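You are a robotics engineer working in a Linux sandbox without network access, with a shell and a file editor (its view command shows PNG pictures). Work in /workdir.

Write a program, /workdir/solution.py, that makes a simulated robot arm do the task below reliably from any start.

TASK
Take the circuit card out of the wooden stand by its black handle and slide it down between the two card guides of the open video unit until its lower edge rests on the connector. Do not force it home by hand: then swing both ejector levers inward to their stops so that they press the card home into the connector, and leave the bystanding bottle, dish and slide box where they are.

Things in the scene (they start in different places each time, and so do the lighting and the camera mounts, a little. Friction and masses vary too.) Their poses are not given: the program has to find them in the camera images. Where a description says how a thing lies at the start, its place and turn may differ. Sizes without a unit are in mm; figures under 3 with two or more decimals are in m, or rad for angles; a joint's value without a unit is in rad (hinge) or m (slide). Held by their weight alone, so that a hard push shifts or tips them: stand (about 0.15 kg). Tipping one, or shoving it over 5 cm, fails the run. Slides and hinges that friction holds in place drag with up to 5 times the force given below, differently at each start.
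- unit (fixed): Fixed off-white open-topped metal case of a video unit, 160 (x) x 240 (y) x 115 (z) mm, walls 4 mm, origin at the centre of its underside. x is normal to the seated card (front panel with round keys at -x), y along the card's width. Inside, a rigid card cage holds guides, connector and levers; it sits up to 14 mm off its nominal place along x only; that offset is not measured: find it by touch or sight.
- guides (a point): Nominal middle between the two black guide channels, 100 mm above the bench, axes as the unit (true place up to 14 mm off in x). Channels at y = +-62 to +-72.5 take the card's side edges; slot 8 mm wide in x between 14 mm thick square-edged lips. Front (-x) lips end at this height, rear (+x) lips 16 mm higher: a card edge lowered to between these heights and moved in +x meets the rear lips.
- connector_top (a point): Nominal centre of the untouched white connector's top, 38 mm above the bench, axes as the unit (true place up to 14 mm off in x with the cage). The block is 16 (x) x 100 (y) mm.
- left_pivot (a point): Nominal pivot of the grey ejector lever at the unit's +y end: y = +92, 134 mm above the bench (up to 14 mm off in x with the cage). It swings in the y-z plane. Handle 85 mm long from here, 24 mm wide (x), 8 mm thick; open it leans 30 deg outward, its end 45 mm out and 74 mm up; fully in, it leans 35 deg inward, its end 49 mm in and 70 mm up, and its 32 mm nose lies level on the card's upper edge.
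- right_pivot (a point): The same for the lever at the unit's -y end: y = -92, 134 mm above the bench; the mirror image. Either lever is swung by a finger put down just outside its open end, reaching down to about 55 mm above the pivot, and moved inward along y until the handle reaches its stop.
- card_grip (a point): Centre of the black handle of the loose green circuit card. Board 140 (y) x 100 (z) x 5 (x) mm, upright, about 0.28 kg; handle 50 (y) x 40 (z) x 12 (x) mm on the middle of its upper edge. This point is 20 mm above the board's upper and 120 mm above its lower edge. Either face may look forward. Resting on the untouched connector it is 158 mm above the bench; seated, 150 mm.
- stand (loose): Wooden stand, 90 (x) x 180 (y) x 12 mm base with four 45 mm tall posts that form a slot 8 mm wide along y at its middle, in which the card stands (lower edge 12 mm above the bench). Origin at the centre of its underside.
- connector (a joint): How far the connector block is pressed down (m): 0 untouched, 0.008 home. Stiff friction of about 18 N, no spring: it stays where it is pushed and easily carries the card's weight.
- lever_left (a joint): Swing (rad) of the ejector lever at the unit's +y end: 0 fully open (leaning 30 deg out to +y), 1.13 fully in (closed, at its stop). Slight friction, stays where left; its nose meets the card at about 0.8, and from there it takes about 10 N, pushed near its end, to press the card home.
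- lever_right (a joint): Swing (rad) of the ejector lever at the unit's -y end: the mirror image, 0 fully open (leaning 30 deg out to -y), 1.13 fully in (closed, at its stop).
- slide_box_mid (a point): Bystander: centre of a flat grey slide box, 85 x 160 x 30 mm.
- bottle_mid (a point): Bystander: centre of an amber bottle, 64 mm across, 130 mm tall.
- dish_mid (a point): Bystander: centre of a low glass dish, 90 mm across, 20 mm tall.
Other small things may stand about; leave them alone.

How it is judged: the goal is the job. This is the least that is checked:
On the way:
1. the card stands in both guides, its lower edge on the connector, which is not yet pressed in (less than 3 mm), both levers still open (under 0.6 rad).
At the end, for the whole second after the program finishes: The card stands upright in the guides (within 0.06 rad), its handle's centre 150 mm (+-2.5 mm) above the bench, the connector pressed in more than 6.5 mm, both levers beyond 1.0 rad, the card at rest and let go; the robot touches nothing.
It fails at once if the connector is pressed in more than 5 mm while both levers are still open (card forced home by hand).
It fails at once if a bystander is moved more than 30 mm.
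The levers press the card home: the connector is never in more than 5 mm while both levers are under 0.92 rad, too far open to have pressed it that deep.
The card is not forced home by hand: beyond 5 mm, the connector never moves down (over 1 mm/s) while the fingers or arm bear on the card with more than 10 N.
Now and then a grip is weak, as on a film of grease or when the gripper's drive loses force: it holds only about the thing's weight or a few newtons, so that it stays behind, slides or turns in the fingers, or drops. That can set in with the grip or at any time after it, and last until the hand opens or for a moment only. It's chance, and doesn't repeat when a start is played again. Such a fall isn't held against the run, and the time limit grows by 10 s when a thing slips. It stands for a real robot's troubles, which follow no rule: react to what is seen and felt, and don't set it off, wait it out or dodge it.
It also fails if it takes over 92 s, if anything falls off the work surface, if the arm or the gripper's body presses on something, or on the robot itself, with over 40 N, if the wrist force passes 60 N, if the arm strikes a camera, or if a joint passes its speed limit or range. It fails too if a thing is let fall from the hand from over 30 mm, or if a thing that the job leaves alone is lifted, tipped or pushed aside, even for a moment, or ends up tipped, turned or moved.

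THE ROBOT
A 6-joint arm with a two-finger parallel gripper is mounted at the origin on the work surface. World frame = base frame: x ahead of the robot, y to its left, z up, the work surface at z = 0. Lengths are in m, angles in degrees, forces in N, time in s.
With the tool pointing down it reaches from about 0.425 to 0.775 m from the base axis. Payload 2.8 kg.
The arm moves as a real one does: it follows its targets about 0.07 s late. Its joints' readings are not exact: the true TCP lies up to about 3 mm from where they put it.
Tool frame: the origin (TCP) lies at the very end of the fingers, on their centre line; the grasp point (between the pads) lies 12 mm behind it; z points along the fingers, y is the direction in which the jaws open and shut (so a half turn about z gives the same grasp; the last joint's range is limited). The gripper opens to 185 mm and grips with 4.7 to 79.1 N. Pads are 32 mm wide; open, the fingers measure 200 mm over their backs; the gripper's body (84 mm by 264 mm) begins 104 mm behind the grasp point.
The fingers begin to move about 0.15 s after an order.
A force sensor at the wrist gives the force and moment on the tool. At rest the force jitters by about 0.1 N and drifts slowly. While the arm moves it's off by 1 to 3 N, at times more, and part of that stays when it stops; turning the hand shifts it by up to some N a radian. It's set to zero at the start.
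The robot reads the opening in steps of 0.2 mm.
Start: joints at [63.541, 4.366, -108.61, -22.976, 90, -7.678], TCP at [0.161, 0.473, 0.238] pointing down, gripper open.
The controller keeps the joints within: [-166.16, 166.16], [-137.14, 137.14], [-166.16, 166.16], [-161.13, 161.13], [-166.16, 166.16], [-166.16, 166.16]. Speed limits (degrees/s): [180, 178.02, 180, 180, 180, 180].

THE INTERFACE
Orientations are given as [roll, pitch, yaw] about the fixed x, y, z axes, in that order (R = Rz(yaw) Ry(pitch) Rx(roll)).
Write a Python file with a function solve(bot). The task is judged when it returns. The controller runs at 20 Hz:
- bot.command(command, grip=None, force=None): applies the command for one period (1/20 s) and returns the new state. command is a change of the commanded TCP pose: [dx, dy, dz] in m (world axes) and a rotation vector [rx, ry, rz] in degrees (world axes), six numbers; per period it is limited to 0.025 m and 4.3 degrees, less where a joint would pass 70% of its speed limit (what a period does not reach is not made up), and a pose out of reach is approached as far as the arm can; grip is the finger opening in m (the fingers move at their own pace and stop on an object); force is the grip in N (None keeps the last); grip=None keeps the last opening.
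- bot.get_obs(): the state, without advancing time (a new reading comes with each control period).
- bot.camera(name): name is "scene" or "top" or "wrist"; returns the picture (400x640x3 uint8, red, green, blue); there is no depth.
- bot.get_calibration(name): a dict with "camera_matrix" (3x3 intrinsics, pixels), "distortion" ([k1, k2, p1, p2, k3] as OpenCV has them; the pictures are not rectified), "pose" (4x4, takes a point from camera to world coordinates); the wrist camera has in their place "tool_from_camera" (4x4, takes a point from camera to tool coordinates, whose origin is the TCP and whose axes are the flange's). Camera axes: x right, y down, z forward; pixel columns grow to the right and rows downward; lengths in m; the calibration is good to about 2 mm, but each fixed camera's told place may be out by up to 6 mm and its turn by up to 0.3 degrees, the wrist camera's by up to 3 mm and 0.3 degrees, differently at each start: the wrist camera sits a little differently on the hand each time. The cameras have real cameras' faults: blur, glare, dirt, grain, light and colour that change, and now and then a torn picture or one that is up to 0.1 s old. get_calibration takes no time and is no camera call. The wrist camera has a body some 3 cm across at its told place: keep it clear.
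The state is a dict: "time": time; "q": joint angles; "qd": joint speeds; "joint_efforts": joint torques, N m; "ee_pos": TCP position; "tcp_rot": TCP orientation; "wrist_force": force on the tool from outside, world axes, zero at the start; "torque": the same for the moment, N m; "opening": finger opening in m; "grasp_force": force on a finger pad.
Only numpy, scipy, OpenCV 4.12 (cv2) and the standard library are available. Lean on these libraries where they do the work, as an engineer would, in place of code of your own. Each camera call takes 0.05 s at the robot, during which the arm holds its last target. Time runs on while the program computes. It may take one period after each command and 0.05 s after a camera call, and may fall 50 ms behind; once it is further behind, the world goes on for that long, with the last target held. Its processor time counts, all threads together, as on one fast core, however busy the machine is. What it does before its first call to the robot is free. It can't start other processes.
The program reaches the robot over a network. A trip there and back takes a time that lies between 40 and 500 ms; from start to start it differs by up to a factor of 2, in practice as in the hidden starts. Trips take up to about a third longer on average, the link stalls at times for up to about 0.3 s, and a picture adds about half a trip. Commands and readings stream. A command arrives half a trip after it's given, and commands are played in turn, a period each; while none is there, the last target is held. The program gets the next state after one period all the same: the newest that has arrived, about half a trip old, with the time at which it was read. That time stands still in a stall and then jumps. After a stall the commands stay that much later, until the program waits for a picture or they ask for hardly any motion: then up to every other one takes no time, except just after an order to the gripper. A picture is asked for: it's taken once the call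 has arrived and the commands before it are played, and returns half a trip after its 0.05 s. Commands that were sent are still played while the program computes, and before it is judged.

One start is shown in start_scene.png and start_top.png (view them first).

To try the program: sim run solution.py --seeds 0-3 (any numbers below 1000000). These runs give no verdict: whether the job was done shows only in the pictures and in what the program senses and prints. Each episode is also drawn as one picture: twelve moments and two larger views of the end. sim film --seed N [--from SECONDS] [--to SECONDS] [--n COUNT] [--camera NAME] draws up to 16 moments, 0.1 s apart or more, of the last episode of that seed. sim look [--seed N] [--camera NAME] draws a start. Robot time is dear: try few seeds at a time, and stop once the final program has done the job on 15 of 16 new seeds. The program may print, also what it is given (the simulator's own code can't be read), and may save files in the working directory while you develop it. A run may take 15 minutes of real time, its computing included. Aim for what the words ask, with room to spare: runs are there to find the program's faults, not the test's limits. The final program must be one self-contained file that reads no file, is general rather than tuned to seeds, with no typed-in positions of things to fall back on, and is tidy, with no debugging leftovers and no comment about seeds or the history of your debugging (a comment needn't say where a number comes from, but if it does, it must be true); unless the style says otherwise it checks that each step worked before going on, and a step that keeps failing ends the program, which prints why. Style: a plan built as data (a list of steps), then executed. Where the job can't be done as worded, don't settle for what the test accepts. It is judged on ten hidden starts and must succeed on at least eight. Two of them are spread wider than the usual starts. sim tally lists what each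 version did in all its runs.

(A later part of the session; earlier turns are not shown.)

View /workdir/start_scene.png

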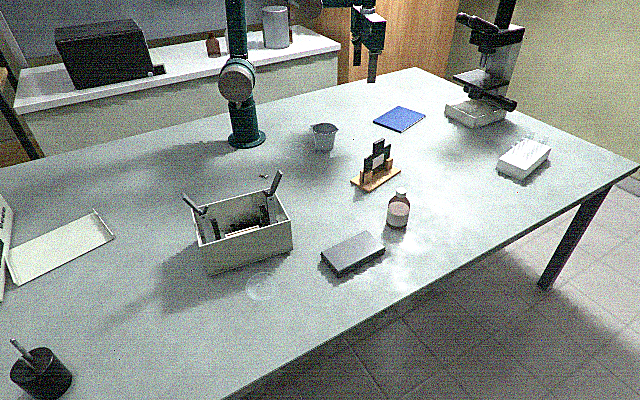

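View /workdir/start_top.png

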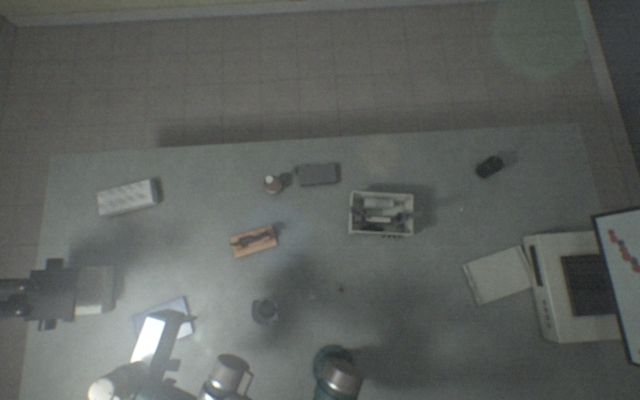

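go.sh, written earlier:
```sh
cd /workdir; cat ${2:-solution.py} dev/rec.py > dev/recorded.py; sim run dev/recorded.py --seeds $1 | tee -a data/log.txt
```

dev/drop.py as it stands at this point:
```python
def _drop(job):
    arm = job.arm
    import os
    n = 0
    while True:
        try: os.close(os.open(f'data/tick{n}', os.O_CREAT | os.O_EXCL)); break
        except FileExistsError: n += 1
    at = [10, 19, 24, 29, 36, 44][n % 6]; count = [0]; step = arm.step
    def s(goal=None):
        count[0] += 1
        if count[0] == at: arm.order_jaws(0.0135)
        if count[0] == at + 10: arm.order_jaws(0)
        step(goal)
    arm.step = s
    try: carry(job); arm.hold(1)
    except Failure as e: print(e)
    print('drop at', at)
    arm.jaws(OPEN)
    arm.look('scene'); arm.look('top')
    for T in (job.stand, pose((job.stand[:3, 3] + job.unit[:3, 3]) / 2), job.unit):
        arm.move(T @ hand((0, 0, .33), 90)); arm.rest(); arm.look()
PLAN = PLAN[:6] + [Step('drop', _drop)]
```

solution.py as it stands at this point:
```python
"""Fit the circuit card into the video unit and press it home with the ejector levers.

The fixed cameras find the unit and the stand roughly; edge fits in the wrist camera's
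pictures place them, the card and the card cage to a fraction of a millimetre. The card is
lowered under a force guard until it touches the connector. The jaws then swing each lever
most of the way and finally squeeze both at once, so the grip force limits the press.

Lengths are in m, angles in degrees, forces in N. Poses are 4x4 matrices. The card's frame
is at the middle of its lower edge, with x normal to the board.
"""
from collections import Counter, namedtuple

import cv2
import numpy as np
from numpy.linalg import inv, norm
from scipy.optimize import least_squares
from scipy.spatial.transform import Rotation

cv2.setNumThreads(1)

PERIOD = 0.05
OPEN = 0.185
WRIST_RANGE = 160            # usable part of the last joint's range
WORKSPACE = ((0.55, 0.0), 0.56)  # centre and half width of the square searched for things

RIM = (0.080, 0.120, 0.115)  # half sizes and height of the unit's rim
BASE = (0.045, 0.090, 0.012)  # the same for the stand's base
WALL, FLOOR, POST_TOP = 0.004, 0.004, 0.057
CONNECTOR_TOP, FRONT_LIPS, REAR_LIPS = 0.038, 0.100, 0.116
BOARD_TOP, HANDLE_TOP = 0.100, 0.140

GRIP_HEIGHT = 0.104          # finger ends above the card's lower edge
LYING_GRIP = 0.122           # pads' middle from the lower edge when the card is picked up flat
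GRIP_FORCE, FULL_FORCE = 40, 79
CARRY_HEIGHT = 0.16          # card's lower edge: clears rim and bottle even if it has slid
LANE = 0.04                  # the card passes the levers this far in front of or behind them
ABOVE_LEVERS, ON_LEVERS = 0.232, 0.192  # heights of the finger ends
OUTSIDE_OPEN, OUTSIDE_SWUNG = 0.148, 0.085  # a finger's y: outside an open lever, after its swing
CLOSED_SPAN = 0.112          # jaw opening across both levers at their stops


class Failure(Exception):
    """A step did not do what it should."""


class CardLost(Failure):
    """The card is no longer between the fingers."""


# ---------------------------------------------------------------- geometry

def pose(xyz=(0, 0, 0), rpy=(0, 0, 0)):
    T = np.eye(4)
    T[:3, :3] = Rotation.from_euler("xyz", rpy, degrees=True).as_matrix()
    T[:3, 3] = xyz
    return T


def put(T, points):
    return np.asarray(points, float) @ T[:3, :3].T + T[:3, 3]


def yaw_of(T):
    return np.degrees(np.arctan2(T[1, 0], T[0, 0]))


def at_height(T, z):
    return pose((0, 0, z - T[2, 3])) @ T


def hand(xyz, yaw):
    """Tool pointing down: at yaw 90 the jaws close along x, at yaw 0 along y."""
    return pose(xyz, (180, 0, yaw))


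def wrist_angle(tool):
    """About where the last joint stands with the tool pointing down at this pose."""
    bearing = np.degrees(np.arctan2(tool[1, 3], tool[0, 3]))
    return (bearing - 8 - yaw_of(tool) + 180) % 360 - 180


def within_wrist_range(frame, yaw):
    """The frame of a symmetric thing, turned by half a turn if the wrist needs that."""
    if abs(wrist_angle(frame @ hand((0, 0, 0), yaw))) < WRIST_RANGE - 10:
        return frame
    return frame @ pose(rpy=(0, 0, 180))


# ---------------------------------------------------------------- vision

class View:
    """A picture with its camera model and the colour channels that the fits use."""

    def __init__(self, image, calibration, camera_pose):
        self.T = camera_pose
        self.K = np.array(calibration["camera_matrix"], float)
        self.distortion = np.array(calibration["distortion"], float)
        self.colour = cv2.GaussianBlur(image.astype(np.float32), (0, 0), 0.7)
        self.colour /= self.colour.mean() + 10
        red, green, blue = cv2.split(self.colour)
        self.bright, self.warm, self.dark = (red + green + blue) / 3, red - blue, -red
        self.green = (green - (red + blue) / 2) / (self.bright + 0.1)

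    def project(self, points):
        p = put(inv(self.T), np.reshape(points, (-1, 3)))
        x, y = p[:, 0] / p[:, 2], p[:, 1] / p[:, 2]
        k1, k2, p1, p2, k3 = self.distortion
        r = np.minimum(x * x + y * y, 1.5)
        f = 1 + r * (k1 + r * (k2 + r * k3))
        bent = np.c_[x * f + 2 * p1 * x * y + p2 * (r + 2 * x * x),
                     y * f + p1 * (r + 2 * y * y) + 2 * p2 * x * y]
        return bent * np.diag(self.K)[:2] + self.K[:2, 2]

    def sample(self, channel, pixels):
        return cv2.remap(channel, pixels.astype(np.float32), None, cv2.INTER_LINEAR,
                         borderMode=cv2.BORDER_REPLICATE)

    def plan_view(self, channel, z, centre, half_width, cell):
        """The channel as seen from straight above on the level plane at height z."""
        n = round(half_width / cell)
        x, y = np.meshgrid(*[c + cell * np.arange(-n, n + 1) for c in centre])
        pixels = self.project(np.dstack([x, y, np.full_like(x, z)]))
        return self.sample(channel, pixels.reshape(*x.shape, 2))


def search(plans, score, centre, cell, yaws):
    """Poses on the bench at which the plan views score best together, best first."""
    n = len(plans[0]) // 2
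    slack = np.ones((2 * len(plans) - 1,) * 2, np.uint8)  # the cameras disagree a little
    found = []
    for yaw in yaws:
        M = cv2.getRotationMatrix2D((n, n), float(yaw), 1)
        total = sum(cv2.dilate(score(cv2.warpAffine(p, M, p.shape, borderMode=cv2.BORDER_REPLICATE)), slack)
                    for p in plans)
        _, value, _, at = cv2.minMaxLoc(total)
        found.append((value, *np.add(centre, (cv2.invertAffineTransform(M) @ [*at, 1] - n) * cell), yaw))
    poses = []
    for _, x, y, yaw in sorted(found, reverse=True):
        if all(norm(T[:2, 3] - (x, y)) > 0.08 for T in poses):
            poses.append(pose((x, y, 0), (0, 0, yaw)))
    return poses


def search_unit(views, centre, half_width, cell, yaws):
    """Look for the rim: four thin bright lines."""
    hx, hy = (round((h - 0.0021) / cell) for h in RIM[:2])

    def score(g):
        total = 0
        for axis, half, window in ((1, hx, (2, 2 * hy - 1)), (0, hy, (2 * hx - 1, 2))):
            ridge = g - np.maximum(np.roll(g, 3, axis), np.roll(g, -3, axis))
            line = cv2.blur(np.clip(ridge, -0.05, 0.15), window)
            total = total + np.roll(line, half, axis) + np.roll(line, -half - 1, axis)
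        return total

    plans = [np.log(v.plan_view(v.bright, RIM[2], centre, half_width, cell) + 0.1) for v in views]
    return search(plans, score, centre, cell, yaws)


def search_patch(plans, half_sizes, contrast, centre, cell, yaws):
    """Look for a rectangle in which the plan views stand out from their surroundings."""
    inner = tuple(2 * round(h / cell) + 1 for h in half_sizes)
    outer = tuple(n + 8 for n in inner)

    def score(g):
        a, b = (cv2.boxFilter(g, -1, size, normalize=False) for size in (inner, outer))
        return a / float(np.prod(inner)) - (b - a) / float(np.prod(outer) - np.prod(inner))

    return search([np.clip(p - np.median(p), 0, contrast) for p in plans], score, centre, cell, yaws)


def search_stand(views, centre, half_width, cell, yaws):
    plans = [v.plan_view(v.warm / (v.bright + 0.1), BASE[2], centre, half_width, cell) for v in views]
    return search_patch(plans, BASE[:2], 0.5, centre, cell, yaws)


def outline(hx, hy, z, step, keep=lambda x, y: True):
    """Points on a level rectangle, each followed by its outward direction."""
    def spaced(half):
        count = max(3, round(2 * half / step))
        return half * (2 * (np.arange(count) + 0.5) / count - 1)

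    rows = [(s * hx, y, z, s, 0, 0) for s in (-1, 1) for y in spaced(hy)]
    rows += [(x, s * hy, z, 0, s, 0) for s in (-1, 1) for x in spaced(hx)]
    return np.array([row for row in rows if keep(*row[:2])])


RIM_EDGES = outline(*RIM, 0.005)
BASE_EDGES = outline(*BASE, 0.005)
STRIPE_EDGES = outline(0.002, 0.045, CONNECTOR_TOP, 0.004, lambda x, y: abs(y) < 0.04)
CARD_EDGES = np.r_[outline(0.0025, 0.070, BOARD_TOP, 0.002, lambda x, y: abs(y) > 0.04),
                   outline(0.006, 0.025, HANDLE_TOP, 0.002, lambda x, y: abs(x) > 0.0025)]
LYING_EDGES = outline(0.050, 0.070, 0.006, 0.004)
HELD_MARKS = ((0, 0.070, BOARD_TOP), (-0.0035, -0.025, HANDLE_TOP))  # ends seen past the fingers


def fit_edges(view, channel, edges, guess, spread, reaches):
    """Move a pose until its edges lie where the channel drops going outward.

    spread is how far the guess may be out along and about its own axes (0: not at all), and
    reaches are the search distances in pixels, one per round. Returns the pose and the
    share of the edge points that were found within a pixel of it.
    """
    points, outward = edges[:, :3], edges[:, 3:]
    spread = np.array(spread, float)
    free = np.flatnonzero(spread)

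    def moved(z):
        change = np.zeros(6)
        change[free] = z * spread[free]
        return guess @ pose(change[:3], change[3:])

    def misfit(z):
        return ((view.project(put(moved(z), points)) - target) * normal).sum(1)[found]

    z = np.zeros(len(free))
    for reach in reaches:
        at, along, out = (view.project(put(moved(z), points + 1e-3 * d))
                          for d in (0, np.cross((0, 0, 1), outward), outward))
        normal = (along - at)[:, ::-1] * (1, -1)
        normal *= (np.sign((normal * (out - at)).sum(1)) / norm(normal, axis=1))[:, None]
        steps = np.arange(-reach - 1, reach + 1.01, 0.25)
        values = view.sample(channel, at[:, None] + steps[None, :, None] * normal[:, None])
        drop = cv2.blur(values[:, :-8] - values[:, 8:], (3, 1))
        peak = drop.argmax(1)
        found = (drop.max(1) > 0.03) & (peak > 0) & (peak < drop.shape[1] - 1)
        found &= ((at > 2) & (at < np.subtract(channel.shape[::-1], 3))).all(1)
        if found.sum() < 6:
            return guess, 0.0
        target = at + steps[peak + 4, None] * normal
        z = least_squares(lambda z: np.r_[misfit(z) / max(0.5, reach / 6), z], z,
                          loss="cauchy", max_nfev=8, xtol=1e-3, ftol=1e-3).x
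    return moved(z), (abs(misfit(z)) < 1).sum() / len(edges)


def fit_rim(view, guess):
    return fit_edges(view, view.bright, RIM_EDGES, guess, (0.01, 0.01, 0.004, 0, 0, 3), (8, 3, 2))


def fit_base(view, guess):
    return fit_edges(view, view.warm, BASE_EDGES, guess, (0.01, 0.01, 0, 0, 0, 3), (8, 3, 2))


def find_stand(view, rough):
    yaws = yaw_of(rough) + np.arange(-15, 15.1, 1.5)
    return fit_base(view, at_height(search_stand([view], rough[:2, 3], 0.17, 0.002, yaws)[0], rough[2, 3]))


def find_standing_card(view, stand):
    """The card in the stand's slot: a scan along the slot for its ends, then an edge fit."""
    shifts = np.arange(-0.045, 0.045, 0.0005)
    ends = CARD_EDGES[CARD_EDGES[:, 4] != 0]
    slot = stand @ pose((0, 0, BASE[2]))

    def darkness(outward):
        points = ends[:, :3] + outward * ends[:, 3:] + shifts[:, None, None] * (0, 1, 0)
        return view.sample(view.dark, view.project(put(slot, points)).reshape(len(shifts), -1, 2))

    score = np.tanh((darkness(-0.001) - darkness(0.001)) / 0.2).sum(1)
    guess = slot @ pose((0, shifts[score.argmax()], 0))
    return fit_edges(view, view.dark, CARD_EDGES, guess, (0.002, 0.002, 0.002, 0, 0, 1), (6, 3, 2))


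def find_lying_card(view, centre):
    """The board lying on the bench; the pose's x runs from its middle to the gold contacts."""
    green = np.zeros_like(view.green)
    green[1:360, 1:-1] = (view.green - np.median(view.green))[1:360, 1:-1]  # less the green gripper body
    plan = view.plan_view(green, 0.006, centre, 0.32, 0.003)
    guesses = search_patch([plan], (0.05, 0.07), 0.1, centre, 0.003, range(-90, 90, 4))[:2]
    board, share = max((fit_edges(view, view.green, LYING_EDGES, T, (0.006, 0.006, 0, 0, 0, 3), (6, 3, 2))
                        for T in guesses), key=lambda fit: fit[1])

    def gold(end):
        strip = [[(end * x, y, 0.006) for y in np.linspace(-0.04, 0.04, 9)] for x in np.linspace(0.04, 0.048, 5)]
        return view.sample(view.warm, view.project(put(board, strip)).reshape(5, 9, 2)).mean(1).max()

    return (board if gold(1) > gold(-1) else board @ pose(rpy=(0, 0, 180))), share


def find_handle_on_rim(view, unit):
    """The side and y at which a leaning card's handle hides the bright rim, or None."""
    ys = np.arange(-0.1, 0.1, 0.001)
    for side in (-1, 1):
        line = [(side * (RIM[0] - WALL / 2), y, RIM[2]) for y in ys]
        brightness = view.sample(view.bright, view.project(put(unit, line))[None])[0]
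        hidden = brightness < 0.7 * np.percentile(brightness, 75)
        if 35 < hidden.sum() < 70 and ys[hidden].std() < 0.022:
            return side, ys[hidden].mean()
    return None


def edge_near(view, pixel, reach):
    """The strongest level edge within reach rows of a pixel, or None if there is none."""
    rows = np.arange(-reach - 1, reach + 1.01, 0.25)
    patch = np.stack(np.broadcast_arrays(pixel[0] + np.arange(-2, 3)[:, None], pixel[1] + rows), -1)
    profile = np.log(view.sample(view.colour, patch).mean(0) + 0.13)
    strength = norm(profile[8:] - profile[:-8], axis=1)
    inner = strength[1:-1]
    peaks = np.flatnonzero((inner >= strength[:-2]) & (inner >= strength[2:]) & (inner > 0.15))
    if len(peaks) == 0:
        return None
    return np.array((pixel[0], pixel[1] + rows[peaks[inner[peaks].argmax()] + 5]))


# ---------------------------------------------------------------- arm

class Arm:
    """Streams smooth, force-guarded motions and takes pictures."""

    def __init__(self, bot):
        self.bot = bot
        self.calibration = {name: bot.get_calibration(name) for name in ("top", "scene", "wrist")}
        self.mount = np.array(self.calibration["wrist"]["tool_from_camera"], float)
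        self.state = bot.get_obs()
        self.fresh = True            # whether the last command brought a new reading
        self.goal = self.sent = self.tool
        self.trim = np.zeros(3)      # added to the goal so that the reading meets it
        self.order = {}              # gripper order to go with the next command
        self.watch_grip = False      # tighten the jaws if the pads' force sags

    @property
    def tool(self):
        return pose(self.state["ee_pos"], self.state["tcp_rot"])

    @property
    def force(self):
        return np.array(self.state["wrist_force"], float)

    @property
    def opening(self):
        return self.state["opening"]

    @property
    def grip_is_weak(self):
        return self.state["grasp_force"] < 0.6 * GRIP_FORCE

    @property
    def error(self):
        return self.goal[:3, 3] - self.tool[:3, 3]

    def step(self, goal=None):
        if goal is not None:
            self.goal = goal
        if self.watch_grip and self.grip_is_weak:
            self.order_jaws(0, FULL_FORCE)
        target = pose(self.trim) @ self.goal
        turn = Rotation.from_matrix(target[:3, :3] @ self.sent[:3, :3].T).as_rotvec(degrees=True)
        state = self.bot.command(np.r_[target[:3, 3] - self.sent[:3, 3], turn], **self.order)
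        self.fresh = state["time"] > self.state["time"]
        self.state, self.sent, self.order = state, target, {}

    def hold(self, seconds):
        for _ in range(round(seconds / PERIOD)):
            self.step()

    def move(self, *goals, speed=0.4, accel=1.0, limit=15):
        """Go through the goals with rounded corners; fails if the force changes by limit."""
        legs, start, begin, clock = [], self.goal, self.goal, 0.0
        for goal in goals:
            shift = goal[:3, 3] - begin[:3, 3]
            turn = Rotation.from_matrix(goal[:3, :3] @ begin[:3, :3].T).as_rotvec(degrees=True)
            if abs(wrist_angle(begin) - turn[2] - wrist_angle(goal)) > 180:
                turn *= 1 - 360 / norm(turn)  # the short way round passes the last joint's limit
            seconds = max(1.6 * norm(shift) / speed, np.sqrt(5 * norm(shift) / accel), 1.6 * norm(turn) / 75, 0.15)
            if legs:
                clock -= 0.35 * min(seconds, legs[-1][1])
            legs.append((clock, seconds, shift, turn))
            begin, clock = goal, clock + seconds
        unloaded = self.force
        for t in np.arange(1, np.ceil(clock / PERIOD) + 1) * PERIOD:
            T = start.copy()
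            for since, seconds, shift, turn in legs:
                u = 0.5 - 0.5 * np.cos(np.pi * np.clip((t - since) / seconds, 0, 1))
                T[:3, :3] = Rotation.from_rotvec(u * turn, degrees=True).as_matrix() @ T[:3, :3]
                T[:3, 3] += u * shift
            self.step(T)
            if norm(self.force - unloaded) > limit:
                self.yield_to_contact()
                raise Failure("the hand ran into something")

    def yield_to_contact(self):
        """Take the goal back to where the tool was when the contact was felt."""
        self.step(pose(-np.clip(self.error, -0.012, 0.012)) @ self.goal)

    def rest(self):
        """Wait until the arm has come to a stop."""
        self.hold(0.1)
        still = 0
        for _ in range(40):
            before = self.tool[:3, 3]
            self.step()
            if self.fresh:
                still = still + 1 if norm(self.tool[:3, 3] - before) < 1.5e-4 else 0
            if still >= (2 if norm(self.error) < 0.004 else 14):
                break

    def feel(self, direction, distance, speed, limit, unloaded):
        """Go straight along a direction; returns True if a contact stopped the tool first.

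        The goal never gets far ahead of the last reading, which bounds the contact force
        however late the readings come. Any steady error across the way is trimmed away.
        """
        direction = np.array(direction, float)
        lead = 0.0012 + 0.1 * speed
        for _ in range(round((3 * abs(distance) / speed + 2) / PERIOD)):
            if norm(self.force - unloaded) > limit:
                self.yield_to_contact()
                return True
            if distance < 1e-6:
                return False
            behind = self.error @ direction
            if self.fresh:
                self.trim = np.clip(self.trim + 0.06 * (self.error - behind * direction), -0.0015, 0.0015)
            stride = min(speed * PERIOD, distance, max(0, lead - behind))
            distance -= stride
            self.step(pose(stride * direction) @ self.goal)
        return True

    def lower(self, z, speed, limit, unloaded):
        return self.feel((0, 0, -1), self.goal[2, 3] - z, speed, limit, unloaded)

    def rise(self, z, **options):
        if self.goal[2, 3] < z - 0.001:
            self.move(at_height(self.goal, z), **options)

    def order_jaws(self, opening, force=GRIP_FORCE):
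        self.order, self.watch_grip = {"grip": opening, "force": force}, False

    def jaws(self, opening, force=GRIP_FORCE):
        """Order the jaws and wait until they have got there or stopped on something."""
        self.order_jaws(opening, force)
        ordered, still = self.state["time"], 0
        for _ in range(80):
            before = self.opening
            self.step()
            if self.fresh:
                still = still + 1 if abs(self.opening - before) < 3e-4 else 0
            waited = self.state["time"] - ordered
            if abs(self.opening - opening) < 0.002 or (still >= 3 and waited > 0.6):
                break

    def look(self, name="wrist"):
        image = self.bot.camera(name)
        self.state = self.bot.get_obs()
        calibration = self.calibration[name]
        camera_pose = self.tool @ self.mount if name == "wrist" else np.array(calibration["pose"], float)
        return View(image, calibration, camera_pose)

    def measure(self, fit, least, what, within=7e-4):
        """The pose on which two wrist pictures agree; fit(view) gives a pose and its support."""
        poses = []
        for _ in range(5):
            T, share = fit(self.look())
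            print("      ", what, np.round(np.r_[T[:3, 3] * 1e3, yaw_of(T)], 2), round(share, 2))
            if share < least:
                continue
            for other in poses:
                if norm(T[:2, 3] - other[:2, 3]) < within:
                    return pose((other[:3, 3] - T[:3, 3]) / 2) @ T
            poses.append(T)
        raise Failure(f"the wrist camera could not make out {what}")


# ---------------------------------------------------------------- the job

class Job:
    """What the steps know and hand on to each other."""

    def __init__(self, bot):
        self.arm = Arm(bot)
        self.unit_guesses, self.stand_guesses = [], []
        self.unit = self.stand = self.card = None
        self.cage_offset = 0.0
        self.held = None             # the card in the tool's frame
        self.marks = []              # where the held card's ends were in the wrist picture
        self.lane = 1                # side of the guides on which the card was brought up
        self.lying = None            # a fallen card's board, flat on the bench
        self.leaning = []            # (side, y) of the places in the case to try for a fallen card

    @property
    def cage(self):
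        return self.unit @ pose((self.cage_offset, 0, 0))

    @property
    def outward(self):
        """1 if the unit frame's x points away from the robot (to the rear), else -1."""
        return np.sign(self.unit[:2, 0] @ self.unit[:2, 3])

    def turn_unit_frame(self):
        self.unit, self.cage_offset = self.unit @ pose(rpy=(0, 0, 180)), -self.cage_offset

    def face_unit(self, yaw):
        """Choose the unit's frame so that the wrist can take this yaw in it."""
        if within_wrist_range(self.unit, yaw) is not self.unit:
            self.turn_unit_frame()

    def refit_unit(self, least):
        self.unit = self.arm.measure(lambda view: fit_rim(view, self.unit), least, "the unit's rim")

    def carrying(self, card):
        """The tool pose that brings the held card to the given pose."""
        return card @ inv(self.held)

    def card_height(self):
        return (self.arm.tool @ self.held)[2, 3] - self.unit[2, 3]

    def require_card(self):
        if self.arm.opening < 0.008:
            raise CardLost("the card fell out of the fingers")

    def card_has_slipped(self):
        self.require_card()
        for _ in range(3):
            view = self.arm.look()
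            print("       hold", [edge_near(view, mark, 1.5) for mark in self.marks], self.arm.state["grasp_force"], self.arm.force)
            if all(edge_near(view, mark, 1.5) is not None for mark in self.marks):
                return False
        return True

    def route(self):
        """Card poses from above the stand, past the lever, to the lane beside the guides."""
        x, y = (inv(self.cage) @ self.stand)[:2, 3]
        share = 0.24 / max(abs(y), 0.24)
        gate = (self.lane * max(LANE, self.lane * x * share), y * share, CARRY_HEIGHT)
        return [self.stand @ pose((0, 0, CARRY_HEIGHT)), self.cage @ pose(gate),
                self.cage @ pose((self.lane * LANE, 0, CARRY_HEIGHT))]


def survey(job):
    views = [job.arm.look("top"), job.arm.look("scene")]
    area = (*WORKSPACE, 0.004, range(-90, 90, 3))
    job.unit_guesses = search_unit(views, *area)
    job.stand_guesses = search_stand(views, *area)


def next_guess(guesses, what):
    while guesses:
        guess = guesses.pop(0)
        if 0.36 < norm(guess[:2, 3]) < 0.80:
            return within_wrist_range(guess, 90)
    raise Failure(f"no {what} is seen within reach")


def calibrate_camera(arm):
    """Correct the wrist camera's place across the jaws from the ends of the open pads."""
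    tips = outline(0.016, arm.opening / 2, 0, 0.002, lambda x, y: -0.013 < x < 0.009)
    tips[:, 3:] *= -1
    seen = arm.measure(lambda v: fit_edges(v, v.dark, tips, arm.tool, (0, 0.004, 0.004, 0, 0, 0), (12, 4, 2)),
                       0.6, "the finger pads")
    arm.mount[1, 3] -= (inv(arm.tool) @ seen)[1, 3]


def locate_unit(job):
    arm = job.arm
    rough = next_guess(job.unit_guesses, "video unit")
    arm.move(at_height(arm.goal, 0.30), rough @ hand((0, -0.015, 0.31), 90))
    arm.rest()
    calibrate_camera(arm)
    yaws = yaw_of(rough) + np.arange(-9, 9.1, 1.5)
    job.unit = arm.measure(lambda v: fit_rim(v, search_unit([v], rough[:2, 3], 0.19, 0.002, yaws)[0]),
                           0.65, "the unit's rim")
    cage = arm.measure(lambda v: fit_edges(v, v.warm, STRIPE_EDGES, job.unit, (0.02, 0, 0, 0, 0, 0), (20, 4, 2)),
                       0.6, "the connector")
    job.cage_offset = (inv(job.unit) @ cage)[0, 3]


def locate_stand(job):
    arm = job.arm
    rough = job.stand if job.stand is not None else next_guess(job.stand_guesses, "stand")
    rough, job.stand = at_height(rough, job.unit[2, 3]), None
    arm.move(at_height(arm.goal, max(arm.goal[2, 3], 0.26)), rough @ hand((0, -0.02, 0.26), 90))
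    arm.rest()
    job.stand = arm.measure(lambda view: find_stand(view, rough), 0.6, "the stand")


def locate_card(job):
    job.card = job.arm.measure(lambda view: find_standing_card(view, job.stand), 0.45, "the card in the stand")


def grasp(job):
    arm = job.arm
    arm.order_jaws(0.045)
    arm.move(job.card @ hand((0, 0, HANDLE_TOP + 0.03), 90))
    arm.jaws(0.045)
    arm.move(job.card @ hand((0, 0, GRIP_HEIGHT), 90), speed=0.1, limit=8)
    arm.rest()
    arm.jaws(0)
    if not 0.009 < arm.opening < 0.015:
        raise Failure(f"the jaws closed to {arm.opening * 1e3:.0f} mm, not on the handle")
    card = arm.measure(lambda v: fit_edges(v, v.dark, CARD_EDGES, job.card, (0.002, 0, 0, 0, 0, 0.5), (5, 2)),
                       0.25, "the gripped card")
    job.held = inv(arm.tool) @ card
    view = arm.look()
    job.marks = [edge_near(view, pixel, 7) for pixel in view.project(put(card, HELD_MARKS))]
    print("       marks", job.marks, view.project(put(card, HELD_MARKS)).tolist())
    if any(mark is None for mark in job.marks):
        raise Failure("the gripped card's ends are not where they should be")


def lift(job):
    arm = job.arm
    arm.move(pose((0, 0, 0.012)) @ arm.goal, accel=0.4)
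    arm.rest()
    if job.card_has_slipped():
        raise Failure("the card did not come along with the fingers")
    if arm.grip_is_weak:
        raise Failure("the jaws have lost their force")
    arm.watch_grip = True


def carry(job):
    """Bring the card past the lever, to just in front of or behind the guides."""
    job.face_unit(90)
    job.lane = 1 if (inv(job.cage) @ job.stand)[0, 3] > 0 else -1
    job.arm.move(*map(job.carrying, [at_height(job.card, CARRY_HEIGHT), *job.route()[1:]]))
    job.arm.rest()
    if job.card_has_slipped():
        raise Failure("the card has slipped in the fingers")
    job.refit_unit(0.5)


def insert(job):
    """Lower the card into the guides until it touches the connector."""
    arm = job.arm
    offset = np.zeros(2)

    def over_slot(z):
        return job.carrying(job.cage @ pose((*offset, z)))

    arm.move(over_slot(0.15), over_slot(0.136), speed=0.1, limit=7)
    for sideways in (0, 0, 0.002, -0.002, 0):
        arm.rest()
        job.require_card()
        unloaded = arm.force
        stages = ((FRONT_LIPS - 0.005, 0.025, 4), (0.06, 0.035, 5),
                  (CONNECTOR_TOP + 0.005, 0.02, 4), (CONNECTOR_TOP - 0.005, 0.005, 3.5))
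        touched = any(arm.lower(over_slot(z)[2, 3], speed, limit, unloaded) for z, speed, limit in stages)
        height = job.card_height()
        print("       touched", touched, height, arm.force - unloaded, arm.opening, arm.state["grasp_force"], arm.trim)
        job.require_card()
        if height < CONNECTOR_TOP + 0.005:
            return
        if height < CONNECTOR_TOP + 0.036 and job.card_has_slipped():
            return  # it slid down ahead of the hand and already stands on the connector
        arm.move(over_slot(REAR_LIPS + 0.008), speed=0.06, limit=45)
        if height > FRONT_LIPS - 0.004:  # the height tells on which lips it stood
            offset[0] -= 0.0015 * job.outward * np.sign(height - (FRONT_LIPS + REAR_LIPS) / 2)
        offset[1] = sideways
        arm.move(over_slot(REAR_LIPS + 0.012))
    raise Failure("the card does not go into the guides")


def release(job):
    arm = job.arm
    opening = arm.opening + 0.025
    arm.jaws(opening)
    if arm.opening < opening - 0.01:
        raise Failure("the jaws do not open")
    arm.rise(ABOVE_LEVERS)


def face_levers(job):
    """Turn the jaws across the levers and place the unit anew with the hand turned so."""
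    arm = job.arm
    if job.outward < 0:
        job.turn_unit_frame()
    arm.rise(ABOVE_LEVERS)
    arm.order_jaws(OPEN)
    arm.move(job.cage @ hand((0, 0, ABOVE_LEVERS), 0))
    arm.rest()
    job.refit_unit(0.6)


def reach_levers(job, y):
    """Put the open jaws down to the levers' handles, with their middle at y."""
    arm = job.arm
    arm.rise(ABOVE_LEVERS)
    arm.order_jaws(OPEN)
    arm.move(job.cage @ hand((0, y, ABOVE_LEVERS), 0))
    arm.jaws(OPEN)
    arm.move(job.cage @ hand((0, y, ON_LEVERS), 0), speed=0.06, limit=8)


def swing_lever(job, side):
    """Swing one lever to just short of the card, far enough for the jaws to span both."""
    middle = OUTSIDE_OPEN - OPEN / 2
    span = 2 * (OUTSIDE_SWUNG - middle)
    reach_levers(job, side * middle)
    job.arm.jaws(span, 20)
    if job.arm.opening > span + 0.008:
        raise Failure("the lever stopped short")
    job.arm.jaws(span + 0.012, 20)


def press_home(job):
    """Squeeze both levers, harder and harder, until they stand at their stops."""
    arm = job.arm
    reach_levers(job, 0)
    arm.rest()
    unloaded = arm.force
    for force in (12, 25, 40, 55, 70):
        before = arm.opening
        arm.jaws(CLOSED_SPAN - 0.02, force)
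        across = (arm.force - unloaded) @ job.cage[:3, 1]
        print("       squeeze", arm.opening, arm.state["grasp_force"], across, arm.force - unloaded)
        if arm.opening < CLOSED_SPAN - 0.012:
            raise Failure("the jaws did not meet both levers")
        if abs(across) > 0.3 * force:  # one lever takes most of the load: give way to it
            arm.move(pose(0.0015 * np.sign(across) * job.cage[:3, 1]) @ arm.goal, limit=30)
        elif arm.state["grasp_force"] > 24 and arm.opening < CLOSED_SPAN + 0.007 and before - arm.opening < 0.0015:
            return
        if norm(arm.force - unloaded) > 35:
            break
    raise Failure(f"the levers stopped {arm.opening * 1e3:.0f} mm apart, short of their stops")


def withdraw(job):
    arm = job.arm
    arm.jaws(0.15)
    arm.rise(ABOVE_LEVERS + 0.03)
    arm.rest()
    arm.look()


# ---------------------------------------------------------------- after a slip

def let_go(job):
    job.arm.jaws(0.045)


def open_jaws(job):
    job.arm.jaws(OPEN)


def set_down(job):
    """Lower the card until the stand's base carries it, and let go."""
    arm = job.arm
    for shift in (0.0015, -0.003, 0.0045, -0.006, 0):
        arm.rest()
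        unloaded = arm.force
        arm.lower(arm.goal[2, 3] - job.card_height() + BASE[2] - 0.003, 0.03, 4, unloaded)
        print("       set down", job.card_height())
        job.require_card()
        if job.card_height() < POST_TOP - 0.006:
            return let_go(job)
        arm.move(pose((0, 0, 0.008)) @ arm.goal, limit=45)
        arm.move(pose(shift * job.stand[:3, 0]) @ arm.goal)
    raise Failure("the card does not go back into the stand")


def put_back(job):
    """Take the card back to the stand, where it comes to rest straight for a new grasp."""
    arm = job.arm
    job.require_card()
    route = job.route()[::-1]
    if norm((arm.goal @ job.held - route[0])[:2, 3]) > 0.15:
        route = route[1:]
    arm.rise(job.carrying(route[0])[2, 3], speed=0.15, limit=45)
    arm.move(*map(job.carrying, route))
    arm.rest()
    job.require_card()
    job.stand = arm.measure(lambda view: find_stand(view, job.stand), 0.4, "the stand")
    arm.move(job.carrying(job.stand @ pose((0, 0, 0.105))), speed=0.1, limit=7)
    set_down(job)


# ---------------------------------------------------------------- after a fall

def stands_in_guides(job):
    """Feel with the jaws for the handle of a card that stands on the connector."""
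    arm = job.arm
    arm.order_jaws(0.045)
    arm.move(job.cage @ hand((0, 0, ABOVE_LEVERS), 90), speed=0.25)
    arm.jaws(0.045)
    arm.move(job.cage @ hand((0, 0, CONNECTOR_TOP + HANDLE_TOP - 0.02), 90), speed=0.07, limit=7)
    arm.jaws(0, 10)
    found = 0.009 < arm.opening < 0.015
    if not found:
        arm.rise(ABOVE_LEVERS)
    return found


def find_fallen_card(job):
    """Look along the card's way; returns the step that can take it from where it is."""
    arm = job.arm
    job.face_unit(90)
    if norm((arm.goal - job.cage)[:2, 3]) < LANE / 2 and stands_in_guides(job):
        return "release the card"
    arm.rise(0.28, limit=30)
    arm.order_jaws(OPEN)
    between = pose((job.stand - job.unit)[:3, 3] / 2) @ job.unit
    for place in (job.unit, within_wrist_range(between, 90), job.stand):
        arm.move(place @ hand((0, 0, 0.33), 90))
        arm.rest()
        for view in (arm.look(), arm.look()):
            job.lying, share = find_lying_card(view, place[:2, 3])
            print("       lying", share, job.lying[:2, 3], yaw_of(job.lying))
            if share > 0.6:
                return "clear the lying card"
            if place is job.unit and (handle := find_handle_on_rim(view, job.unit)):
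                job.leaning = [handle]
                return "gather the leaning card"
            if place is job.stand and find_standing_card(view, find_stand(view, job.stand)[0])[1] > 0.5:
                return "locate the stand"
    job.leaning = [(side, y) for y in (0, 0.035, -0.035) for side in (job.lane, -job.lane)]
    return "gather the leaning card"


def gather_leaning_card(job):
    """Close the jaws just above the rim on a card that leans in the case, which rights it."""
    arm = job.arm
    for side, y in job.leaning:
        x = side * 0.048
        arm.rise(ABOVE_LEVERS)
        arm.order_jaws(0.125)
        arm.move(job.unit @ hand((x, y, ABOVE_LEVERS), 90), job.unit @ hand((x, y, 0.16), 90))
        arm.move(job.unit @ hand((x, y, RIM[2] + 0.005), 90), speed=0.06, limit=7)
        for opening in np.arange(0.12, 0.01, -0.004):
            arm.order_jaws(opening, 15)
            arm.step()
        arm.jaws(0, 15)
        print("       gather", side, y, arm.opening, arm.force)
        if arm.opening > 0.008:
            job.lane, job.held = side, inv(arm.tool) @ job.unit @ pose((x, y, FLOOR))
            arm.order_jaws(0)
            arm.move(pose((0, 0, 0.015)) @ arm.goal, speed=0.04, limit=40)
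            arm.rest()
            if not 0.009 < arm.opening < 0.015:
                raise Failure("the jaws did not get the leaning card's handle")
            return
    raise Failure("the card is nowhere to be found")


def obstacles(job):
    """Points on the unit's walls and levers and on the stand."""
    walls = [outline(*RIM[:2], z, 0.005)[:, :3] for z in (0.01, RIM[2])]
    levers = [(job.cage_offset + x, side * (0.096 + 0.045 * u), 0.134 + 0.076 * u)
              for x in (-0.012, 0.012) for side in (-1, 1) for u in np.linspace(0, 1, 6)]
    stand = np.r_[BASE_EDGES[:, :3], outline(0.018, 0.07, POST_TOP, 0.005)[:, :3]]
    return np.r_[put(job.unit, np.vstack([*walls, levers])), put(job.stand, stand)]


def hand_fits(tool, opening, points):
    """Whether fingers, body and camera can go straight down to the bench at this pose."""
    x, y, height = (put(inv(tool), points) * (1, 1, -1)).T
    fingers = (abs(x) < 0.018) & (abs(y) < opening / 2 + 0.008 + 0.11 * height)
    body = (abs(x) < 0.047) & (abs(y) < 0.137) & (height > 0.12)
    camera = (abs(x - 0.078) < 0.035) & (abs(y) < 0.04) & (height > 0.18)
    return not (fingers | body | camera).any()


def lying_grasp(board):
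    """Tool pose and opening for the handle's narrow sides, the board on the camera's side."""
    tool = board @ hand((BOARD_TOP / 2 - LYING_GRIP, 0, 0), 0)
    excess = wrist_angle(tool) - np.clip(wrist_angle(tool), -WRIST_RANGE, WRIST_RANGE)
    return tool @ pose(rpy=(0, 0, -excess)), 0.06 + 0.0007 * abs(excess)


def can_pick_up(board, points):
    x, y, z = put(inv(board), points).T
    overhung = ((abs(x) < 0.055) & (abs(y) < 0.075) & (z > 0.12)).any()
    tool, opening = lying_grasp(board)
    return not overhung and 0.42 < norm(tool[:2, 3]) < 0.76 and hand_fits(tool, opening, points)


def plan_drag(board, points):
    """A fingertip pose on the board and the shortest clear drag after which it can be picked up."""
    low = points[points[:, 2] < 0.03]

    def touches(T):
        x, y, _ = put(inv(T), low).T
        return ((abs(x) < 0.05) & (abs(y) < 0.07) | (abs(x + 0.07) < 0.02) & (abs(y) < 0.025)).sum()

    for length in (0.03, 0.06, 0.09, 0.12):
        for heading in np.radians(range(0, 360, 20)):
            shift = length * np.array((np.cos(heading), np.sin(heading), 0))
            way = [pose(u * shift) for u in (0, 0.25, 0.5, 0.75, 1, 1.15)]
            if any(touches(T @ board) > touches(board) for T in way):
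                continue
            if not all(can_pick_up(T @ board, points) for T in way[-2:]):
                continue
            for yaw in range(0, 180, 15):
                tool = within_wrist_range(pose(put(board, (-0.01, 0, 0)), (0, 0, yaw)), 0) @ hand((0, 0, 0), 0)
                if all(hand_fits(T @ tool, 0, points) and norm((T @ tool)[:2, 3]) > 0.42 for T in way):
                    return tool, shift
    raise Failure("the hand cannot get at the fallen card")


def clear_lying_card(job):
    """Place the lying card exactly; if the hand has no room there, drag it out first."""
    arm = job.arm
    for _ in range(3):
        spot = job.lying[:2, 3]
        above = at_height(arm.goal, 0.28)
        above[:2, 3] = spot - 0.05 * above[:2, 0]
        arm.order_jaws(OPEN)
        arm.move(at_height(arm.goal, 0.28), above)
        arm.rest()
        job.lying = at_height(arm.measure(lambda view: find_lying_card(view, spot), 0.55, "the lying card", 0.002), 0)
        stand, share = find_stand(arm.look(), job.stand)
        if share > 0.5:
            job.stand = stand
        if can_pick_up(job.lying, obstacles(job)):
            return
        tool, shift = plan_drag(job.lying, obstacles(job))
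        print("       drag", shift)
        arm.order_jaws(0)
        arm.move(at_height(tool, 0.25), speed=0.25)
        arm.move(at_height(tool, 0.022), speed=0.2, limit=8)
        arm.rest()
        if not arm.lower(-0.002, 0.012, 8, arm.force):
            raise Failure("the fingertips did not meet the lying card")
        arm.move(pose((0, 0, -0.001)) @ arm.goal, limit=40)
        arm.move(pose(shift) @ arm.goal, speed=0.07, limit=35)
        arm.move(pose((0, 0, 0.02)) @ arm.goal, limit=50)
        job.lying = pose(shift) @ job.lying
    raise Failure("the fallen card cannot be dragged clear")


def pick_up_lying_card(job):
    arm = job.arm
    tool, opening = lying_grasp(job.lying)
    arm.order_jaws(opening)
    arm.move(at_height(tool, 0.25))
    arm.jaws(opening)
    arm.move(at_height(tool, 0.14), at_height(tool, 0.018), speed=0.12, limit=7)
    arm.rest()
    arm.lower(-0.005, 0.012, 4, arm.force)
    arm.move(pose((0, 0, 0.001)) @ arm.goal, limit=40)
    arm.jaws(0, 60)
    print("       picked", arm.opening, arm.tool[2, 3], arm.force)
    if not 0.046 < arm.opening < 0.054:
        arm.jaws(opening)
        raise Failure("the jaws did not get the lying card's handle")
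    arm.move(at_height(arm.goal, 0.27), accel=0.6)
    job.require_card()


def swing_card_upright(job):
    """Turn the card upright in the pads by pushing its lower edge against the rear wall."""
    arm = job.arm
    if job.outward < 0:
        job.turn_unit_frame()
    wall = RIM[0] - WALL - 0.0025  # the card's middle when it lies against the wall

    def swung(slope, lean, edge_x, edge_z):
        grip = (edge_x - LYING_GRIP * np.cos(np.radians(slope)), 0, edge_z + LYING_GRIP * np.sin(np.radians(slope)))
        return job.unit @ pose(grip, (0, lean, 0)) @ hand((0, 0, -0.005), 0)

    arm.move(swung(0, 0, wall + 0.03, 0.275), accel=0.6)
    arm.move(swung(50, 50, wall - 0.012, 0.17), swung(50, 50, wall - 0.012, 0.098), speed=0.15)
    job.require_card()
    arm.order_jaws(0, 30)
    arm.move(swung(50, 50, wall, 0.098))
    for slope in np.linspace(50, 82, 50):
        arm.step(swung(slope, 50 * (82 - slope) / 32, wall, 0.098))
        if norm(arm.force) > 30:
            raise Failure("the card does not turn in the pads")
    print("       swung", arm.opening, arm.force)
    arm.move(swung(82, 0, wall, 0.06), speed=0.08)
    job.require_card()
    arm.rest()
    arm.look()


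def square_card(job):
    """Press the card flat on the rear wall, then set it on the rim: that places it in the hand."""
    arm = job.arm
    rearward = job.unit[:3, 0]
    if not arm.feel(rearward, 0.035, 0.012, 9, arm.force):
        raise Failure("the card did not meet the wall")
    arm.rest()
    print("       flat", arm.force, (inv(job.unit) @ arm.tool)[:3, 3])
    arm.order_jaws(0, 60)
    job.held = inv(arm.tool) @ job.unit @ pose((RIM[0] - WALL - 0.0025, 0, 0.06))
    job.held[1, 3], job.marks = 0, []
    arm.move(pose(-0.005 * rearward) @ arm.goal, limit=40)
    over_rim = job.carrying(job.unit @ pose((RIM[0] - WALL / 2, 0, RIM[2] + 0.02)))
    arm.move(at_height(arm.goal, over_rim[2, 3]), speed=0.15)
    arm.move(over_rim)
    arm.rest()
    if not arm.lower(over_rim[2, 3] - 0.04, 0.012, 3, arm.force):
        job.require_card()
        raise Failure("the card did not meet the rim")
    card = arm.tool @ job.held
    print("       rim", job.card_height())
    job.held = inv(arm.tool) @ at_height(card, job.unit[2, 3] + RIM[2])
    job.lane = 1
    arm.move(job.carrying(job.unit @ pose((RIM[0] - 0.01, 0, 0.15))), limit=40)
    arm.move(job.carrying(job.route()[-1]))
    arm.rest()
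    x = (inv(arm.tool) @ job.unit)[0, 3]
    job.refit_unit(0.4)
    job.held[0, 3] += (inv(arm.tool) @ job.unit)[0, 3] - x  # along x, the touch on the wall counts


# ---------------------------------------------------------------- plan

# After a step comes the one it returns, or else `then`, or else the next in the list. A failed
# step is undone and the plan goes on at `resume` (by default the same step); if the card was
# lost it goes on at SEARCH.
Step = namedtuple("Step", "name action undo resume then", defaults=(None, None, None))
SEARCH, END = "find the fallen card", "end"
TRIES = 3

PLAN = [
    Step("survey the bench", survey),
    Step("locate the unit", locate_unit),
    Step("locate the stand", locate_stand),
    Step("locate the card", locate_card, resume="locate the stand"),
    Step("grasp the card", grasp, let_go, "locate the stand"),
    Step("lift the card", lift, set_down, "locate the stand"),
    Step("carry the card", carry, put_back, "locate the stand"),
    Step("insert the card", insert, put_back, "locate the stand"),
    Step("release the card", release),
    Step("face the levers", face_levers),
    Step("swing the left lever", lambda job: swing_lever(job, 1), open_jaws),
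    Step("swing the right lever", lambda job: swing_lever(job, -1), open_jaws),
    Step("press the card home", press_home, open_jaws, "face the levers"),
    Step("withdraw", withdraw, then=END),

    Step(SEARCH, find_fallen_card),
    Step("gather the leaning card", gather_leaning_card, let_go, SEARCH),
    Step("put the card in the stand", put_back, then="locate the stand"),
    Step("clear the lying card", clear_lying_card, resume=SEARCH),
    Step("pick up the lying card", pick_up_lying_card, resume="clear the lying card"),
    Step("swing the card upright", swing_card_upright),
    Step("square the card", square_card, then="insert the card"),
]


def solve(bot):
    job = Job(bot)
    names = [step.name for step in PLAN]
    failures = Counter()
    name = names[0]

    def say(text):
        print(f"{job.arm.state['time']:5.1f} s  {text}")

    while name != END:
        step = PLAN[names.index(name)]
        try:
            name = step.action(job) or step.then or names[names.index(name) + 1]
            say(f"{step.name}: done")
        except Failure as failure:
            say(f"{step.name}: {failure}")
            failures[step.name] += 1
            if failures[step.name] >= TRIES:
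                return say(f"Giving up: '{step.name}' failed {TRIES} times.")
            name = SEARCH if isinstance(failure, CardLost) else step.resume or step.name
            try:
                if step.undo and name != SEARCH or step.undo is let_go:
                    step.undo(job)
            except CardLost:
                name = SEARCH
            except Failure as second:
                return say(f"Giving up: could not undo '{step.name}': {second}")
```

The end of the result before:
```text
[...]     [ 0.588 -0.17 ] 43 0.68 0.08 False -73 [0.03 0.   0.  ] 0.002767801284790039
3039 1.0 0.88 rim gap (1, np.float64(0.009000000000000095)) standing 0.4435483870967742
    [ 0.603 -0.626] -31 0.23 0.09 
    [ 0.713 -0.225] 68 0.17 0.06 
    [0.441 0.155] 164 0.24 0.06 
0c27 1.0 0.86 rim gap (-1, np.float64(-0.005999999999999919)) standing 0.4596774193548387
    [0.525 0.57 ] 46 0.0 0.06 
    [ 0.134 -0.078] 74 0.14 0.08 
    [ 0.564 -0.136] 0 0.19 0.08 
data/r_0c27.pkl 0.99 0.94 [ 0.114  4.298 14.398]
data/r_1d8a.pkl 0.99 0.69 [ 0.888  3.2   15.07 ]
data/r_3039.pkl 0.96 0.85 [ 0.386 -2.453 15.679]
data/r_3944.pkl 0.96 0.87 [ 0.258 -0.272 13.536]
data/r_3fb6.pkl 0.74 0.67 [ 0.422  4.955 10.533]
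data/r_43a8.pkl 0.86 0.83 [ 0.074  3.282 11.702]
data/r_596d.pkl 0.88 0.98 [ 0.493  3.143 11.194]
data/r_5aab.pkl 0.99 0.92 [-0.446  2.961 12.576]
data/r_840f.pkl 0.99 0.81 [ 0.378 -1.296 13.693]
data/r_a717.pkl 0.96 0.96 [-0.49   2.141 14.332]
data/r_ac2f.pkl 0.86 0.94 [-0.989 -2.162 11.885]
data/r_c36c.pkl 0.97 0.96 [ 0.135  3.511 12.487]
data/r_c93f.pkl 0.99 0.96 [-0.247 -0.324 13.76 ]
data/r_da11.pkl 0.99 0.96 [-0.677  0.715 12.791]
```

```bash
cd /workdir; python3 - <<'E'
s=open('solution.py').read()
def rep(a,b):
    global s
    assert s.count(a)==1,a
    s=s.replace(a,b)
rep('''    return fit_edges(view, view.dark, CARD_EDGES, guess, (0.002, 0.002, 0.002, 0, 0, 1), (6, 3, 2))
''','''    card, share = fit_edges(view, view.dark, CARD_EDGES, guess, (0.002, 0.002, 0.002, 0, 0, 1), (6, 3, 2))
    handle, wood = (np.median(view.sample(view.warm, view.project(put(T, edges[:, :3]))[None]))
                    for T, edges in ((card, outline(0.003, 0.02, HANDLE_TOP, 0.004)),
                                     (stand, outline(0.035, 0.08, BASE[2], 0.01))))
    print("       handle/wood", round(handle / wood, 2))
    return card, share if handle < 0.5 * wood else 0.0  # an empty stand's grain has edges too
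''')
rep("((abs(x) < 0.05) & (abs(y) < 0.07) | (abs(x + 0.07) < 0.02) & (abs(y) < 0.025)).sum()","((abs(x) < 0.048) & (abs(y) < 0.068) | (abs(x + 0.068) < 0.02) & (abs(y) < 0.023)).sum()")
rep("if any(touches(T @ board) > touches(board) for T in way):","if any(touches(T @ board) > touches(board) + 2 for T in way):")
rep("0.42 < norm(tool[:2, 3]) < 0.76","0.415 < norm(tool[:2, 3]) < 0.76")
rep("[:2, 3]) > 0.42 for","[:2, 3]) > 0.415 for")
open('solution.py','w').write(s)
E
python3 dev/t7.py | grep -v '^    \[.*[0-9] $' | paste -s | sed 's/\tdata/\ndata/g' | cut -c1-1500
cat > dev/drop.py <<'E'
_carry = carry
def _drop(job):
    arm = job.arm
    if not getattr(job, 'dropped', False):
        job.dropped = True
        import os
        n = 0
        while True:
            try: os.close(os.open(f'data/tick{n}', os.O_CREAT | os.O_EXCL)); break
            except FileExistsError: n += 1
        at = WHEN[n % len(WHEN)]; count = [0]; step = arm.step
        print('drop at', at)
        def s(goal=None):
            count[0] += 1
            if count[0] == at: arm.order_jaws(0.0135)
            if count[0] == at + 8: arm.order_jaws(0)
            step(goal)
        arm.step = s
    _carry(job)
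PLAN[6] = PLAN[6]._replace(action=_drop)
E
cat > dev/dr.sh <<'E'
cd /workdir; rm -f data/tick*; (cat solution.py; echo "WHEN=[$2]"; cat dev/drop.py) > dev/v.py; bash dev/go.sh $1 dev/v.py | grep -v "the finger pads\|the connector \[\|the unit's rim \[\|the gripped card \[\|marks \[\|the stand \[\|handle/wood"
E
bash dev/dr.sh 13 19; bash dev/dr.sh 16 44
```

```text
       handle/wood 0.93	ac2f 0.73 0.96 rim gap None standing 0.0	    [ 0.493 -0.151] -34 0.67 0.06 False 12 [-0.03  -0.052  0.   ] 0.02195262908935547	    [ 0.496 -0.153] -35 0.73 0.06 False 13 [-0.03  -0.052  0.   ] 0.020827531814575195	       handle/wood 0.96	a717 1.0 0.94 rim gap None standing 0.0	    [ 0.533 -0.065] -57 0.78 0.06 False 48 [-0.03  0.    0.  ] 0.005991935729980469	    [ 0.534 -0.066] -57 1.0 0.06 False 48 [-0.03  0.    0.  ] 0.006316184997558594	       handle/wood 0.74	c93f 1.0 0.94 rim gap None standing 0.0	    [ 0.505 -0.012] 156 0.88 0.06 False -160 [0.09 0.   0.  ] 0.023453950881958008	    [ 0.505 -0.013] 156 0.97 0.06 False -160 [0.09 0.   0.  ] 0.0241849422454834	       handle/wood 0.83	3944 1.0 0.93 rim gap None standing 0.0	    [ 0.588 -0.168] 43 0.92 0.06 False -73 [0.03 0.   0.  ] 0.0019528865814208984	    [ 0.588 -0.17 ] 43 0.68 0.06 False -73 [0.03 0.   0.  ] 0.0021467208862304688	       handle/wood 1.03	3039 1.0 0.88 rim gap (1, np.float64(0.009000000000000095)) standing 0.0	       handle/wood 0.98	0c27 1.0 0.86 rim gap (-1, np.float64(-0.005999999999999919)) standing 0.0	       handle/wood 0.04
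data/r_0c27.pkl 0.99 0.94 [ 0.114  4.298 14.398]	       handle/wood 0.18
data/r_1d8a.pkl 0.99 0.69 [ 0.888  3.2   15.07 ]	       handle/wood -0.23
data/r_3039.pkl 0.96 0.85 [ 0.386 -2.453 15.679]	       handle/wood 0.06
data/r_3944.pkl 0.96 0.87 [ 0.258 -0.272 13.536]	       handle/wood 0.05
data/r_3fb6.pkl 0.74 0.67 [ 0.422  4.955 10.533]	       handle/wood 0.06
data/r_43a8.pkl 0.86 0.83 [ 0.074  3.282 11.702]	       handle/wood 0.06
data/r_596d.pkl 0.88 0.98 [ 0.493  3.143 11.194]	       handle/wood 0.04
data/r_5aab.pkl 0.99 0.92 [-0.446  2.961 12.576]	       handle/wood 0.08
data/r_840f.pkl 0.99 0.81 [ 0.378 -1.296 13.693]	       handle/wood 0.06
data/r_a717.pkl 0.96 0.96 [-0.49   2.141 14.332]	       handle/wood 0.07
data/r_ac2f.pkl 0.86 0.94 [-0.989 -2.162 11.885]	       handle/wood -0.13
data/r_c36c.pkl 0.97 0.96 [ 0.135  3.511 12.487]	       handle/wood 0.04
data/r_c93f.pkl 0.99 0.96 [-0.247 -0.324 13.76 ]	       handle/wood -0.23
data/r_da11.pkl 0.99 0.96 [-0.677  0.715 12.791]
seed 13: ran (48.48 s, 0.33 s of it while the program computed)
  peaks (forces smoothed over 0.04 s; joint_speed as a share of its limit): {'wrist_N': 35.01, 'joint_speed': 0.69}
  printed:
      0.2 s  survey the bench: done
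      5.2 s  locate the unit: done
      7.4 s  locate the stand: done
      7.7 s  locate the card: done
     11.1 s  grasp the card: done
           hold [array([300.278, 111.838]), array([289.871, 344.985])] 39.999568462371826 [ 0.363  0.113 -2.235]
     11.9 s  lift the card: done
    drop at 19
     14.4 s  carry the card: the card fell out of the fingers
           lying 0.08333333333333333 [ 0.51  -0.165] 80.36328041007368
           lying 0.058333333333333334 [ 0.513 -0.165] 81.20093777179768
           lying 1.0 [ 0.529 -0.086] -63.59702586679905
     17.5 s  find the fallen card: done
           the lying card [528.65 -86.14   0.   -63.5 ] 1.0
           the lying card [528.78 -86.23   0.   -63.58] 1.0
     19.2 s  clear the lying card: done
           picked 0.049741999999999995 0.0015921246558029453 [ 1.709  0.217 -1.343]
     29.9 s  pick up the lying card: done
           swung 0.049741999999999995 [-0.892  1.374 -1.247]
     37.1 s  swing the card upright: done
     40.6 s  square the card: the card did not meet the wall
     43.8 s  square the card: the card did not meet the wall
     47.1 s  square the card: the card did not meet the wall
     47.1 s  Giving up: 'square the card' failed 3 times.
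    data/r_f69e.pkl
seed 13 drawn, picture: /workdir/pics/film_19_13.png
1 run
seed 16: ran (89.2 s, 0.73 s of it while the program computed)
  peaks (forces smoothed over 0.04 s; joint_speed as a share of its limit): {'wrist_N': 11.65, 'joint_speed': 0.41}
  printed:
      0.2 s  survey the bench: done
      4.9 s  locate the unit: done
      7.5 s  locate the stand: done
      7.7 s  locate the card: done
     11.0 s  grasp the card: done
           hold [array([295.592, 108.878]), array([284.895, 342.037])] 39.9768590927124 [ 0.929  0.757 -3.329]
     11.8 s  lift the card: done
    drop at 44
           hold [None, None] 0.0 [ 0.117  0.168 -0.06 ]
           hold [None, array([284.895, 340.787])] 0.0 [-0.126  0.158 -0.009]
           hold [None, None] 0.0 [ 0.209  0.168 -0.242]
     14.8 s  carry the card: the card has slipped in the fingers
           lying 0.25 [ 0.561 -0.136] -5.7455470930042924
           lying 0.25 [ 0.561 -0.136] -5.642547492392879
           lying 0.13333333333333333 [ 0.798 -0.13 ] -106.33904969428819
           lying 0.10833333333333334 [ 0.108 -0.079] 66.68851758940708
           lying 0.0 [0.525 0.574] 42.0
           lying 0.0 [0.547 0.554] -98.00000000000001
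     20.1 s  find the fallen card: done
           gather -1 0 0.000935 [ 0.242 -0.006  0.217]
           gather 1 0 0.000935 [ 0.123 -0.03   0.181]
           gather -1 0.035 0.000935 [0.043 0.041 0.244]
           gather 1 0.035 0.000935 [ 0.274 -0.272  0.101]
           gather -1 -0.035 0.016082 [ 0.641 -0.327  1.571]
     45.4 s  gather the leaning card: done
           set down 0.01899780302465456
     55.3 s  put the card in the stand: done
     56.8 s  locate the stand: done
     57.0 s  locate the card: done
     60.0 s  grasp the card: done
           hold [array([295.828, 109.959]), array([284.961, 341.924])] 39.99876916408539 [ 1.123  0.979 -3.004]
     60.8 s  lift the card: done
           hold [array([295.828, 109.959]), array([284.961, 341.924])] 39.99847412109375 [ 0.145  0.22  -3.015]
     63.9 s  carry the card: done
           touched True 0.039468996859851606 [-1.253  0.183  5.276] 0.011781 40.004578828811646 [-0. -0.  0.]
     70.9 s  insert the card: done
     72.0 s  release the card: done
     74.7 s  face the levers: done
     77.7 s  swing the left lever: done
     81.5 s  swing the right lever: done
           squeeze 0.108647 9.249177166602749 5.476736626145711 [-0.294  5.534 -2.326]
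           squeeze 0.107899 19.15946007187813 5.661060206674529 [ 0.462  5.643 -4.684]
           squeeze 0.10733799999999999 30.66369131738611 1.245210186274623 [ 1.647  1.085 -7.124]
     86.3 s  press the card home: done
     87.8 s  withdraw: done
    data/r_d53a.pkl
seed 16 drawn, picture: /workdir/pics/film_20_16.png
1 run
```

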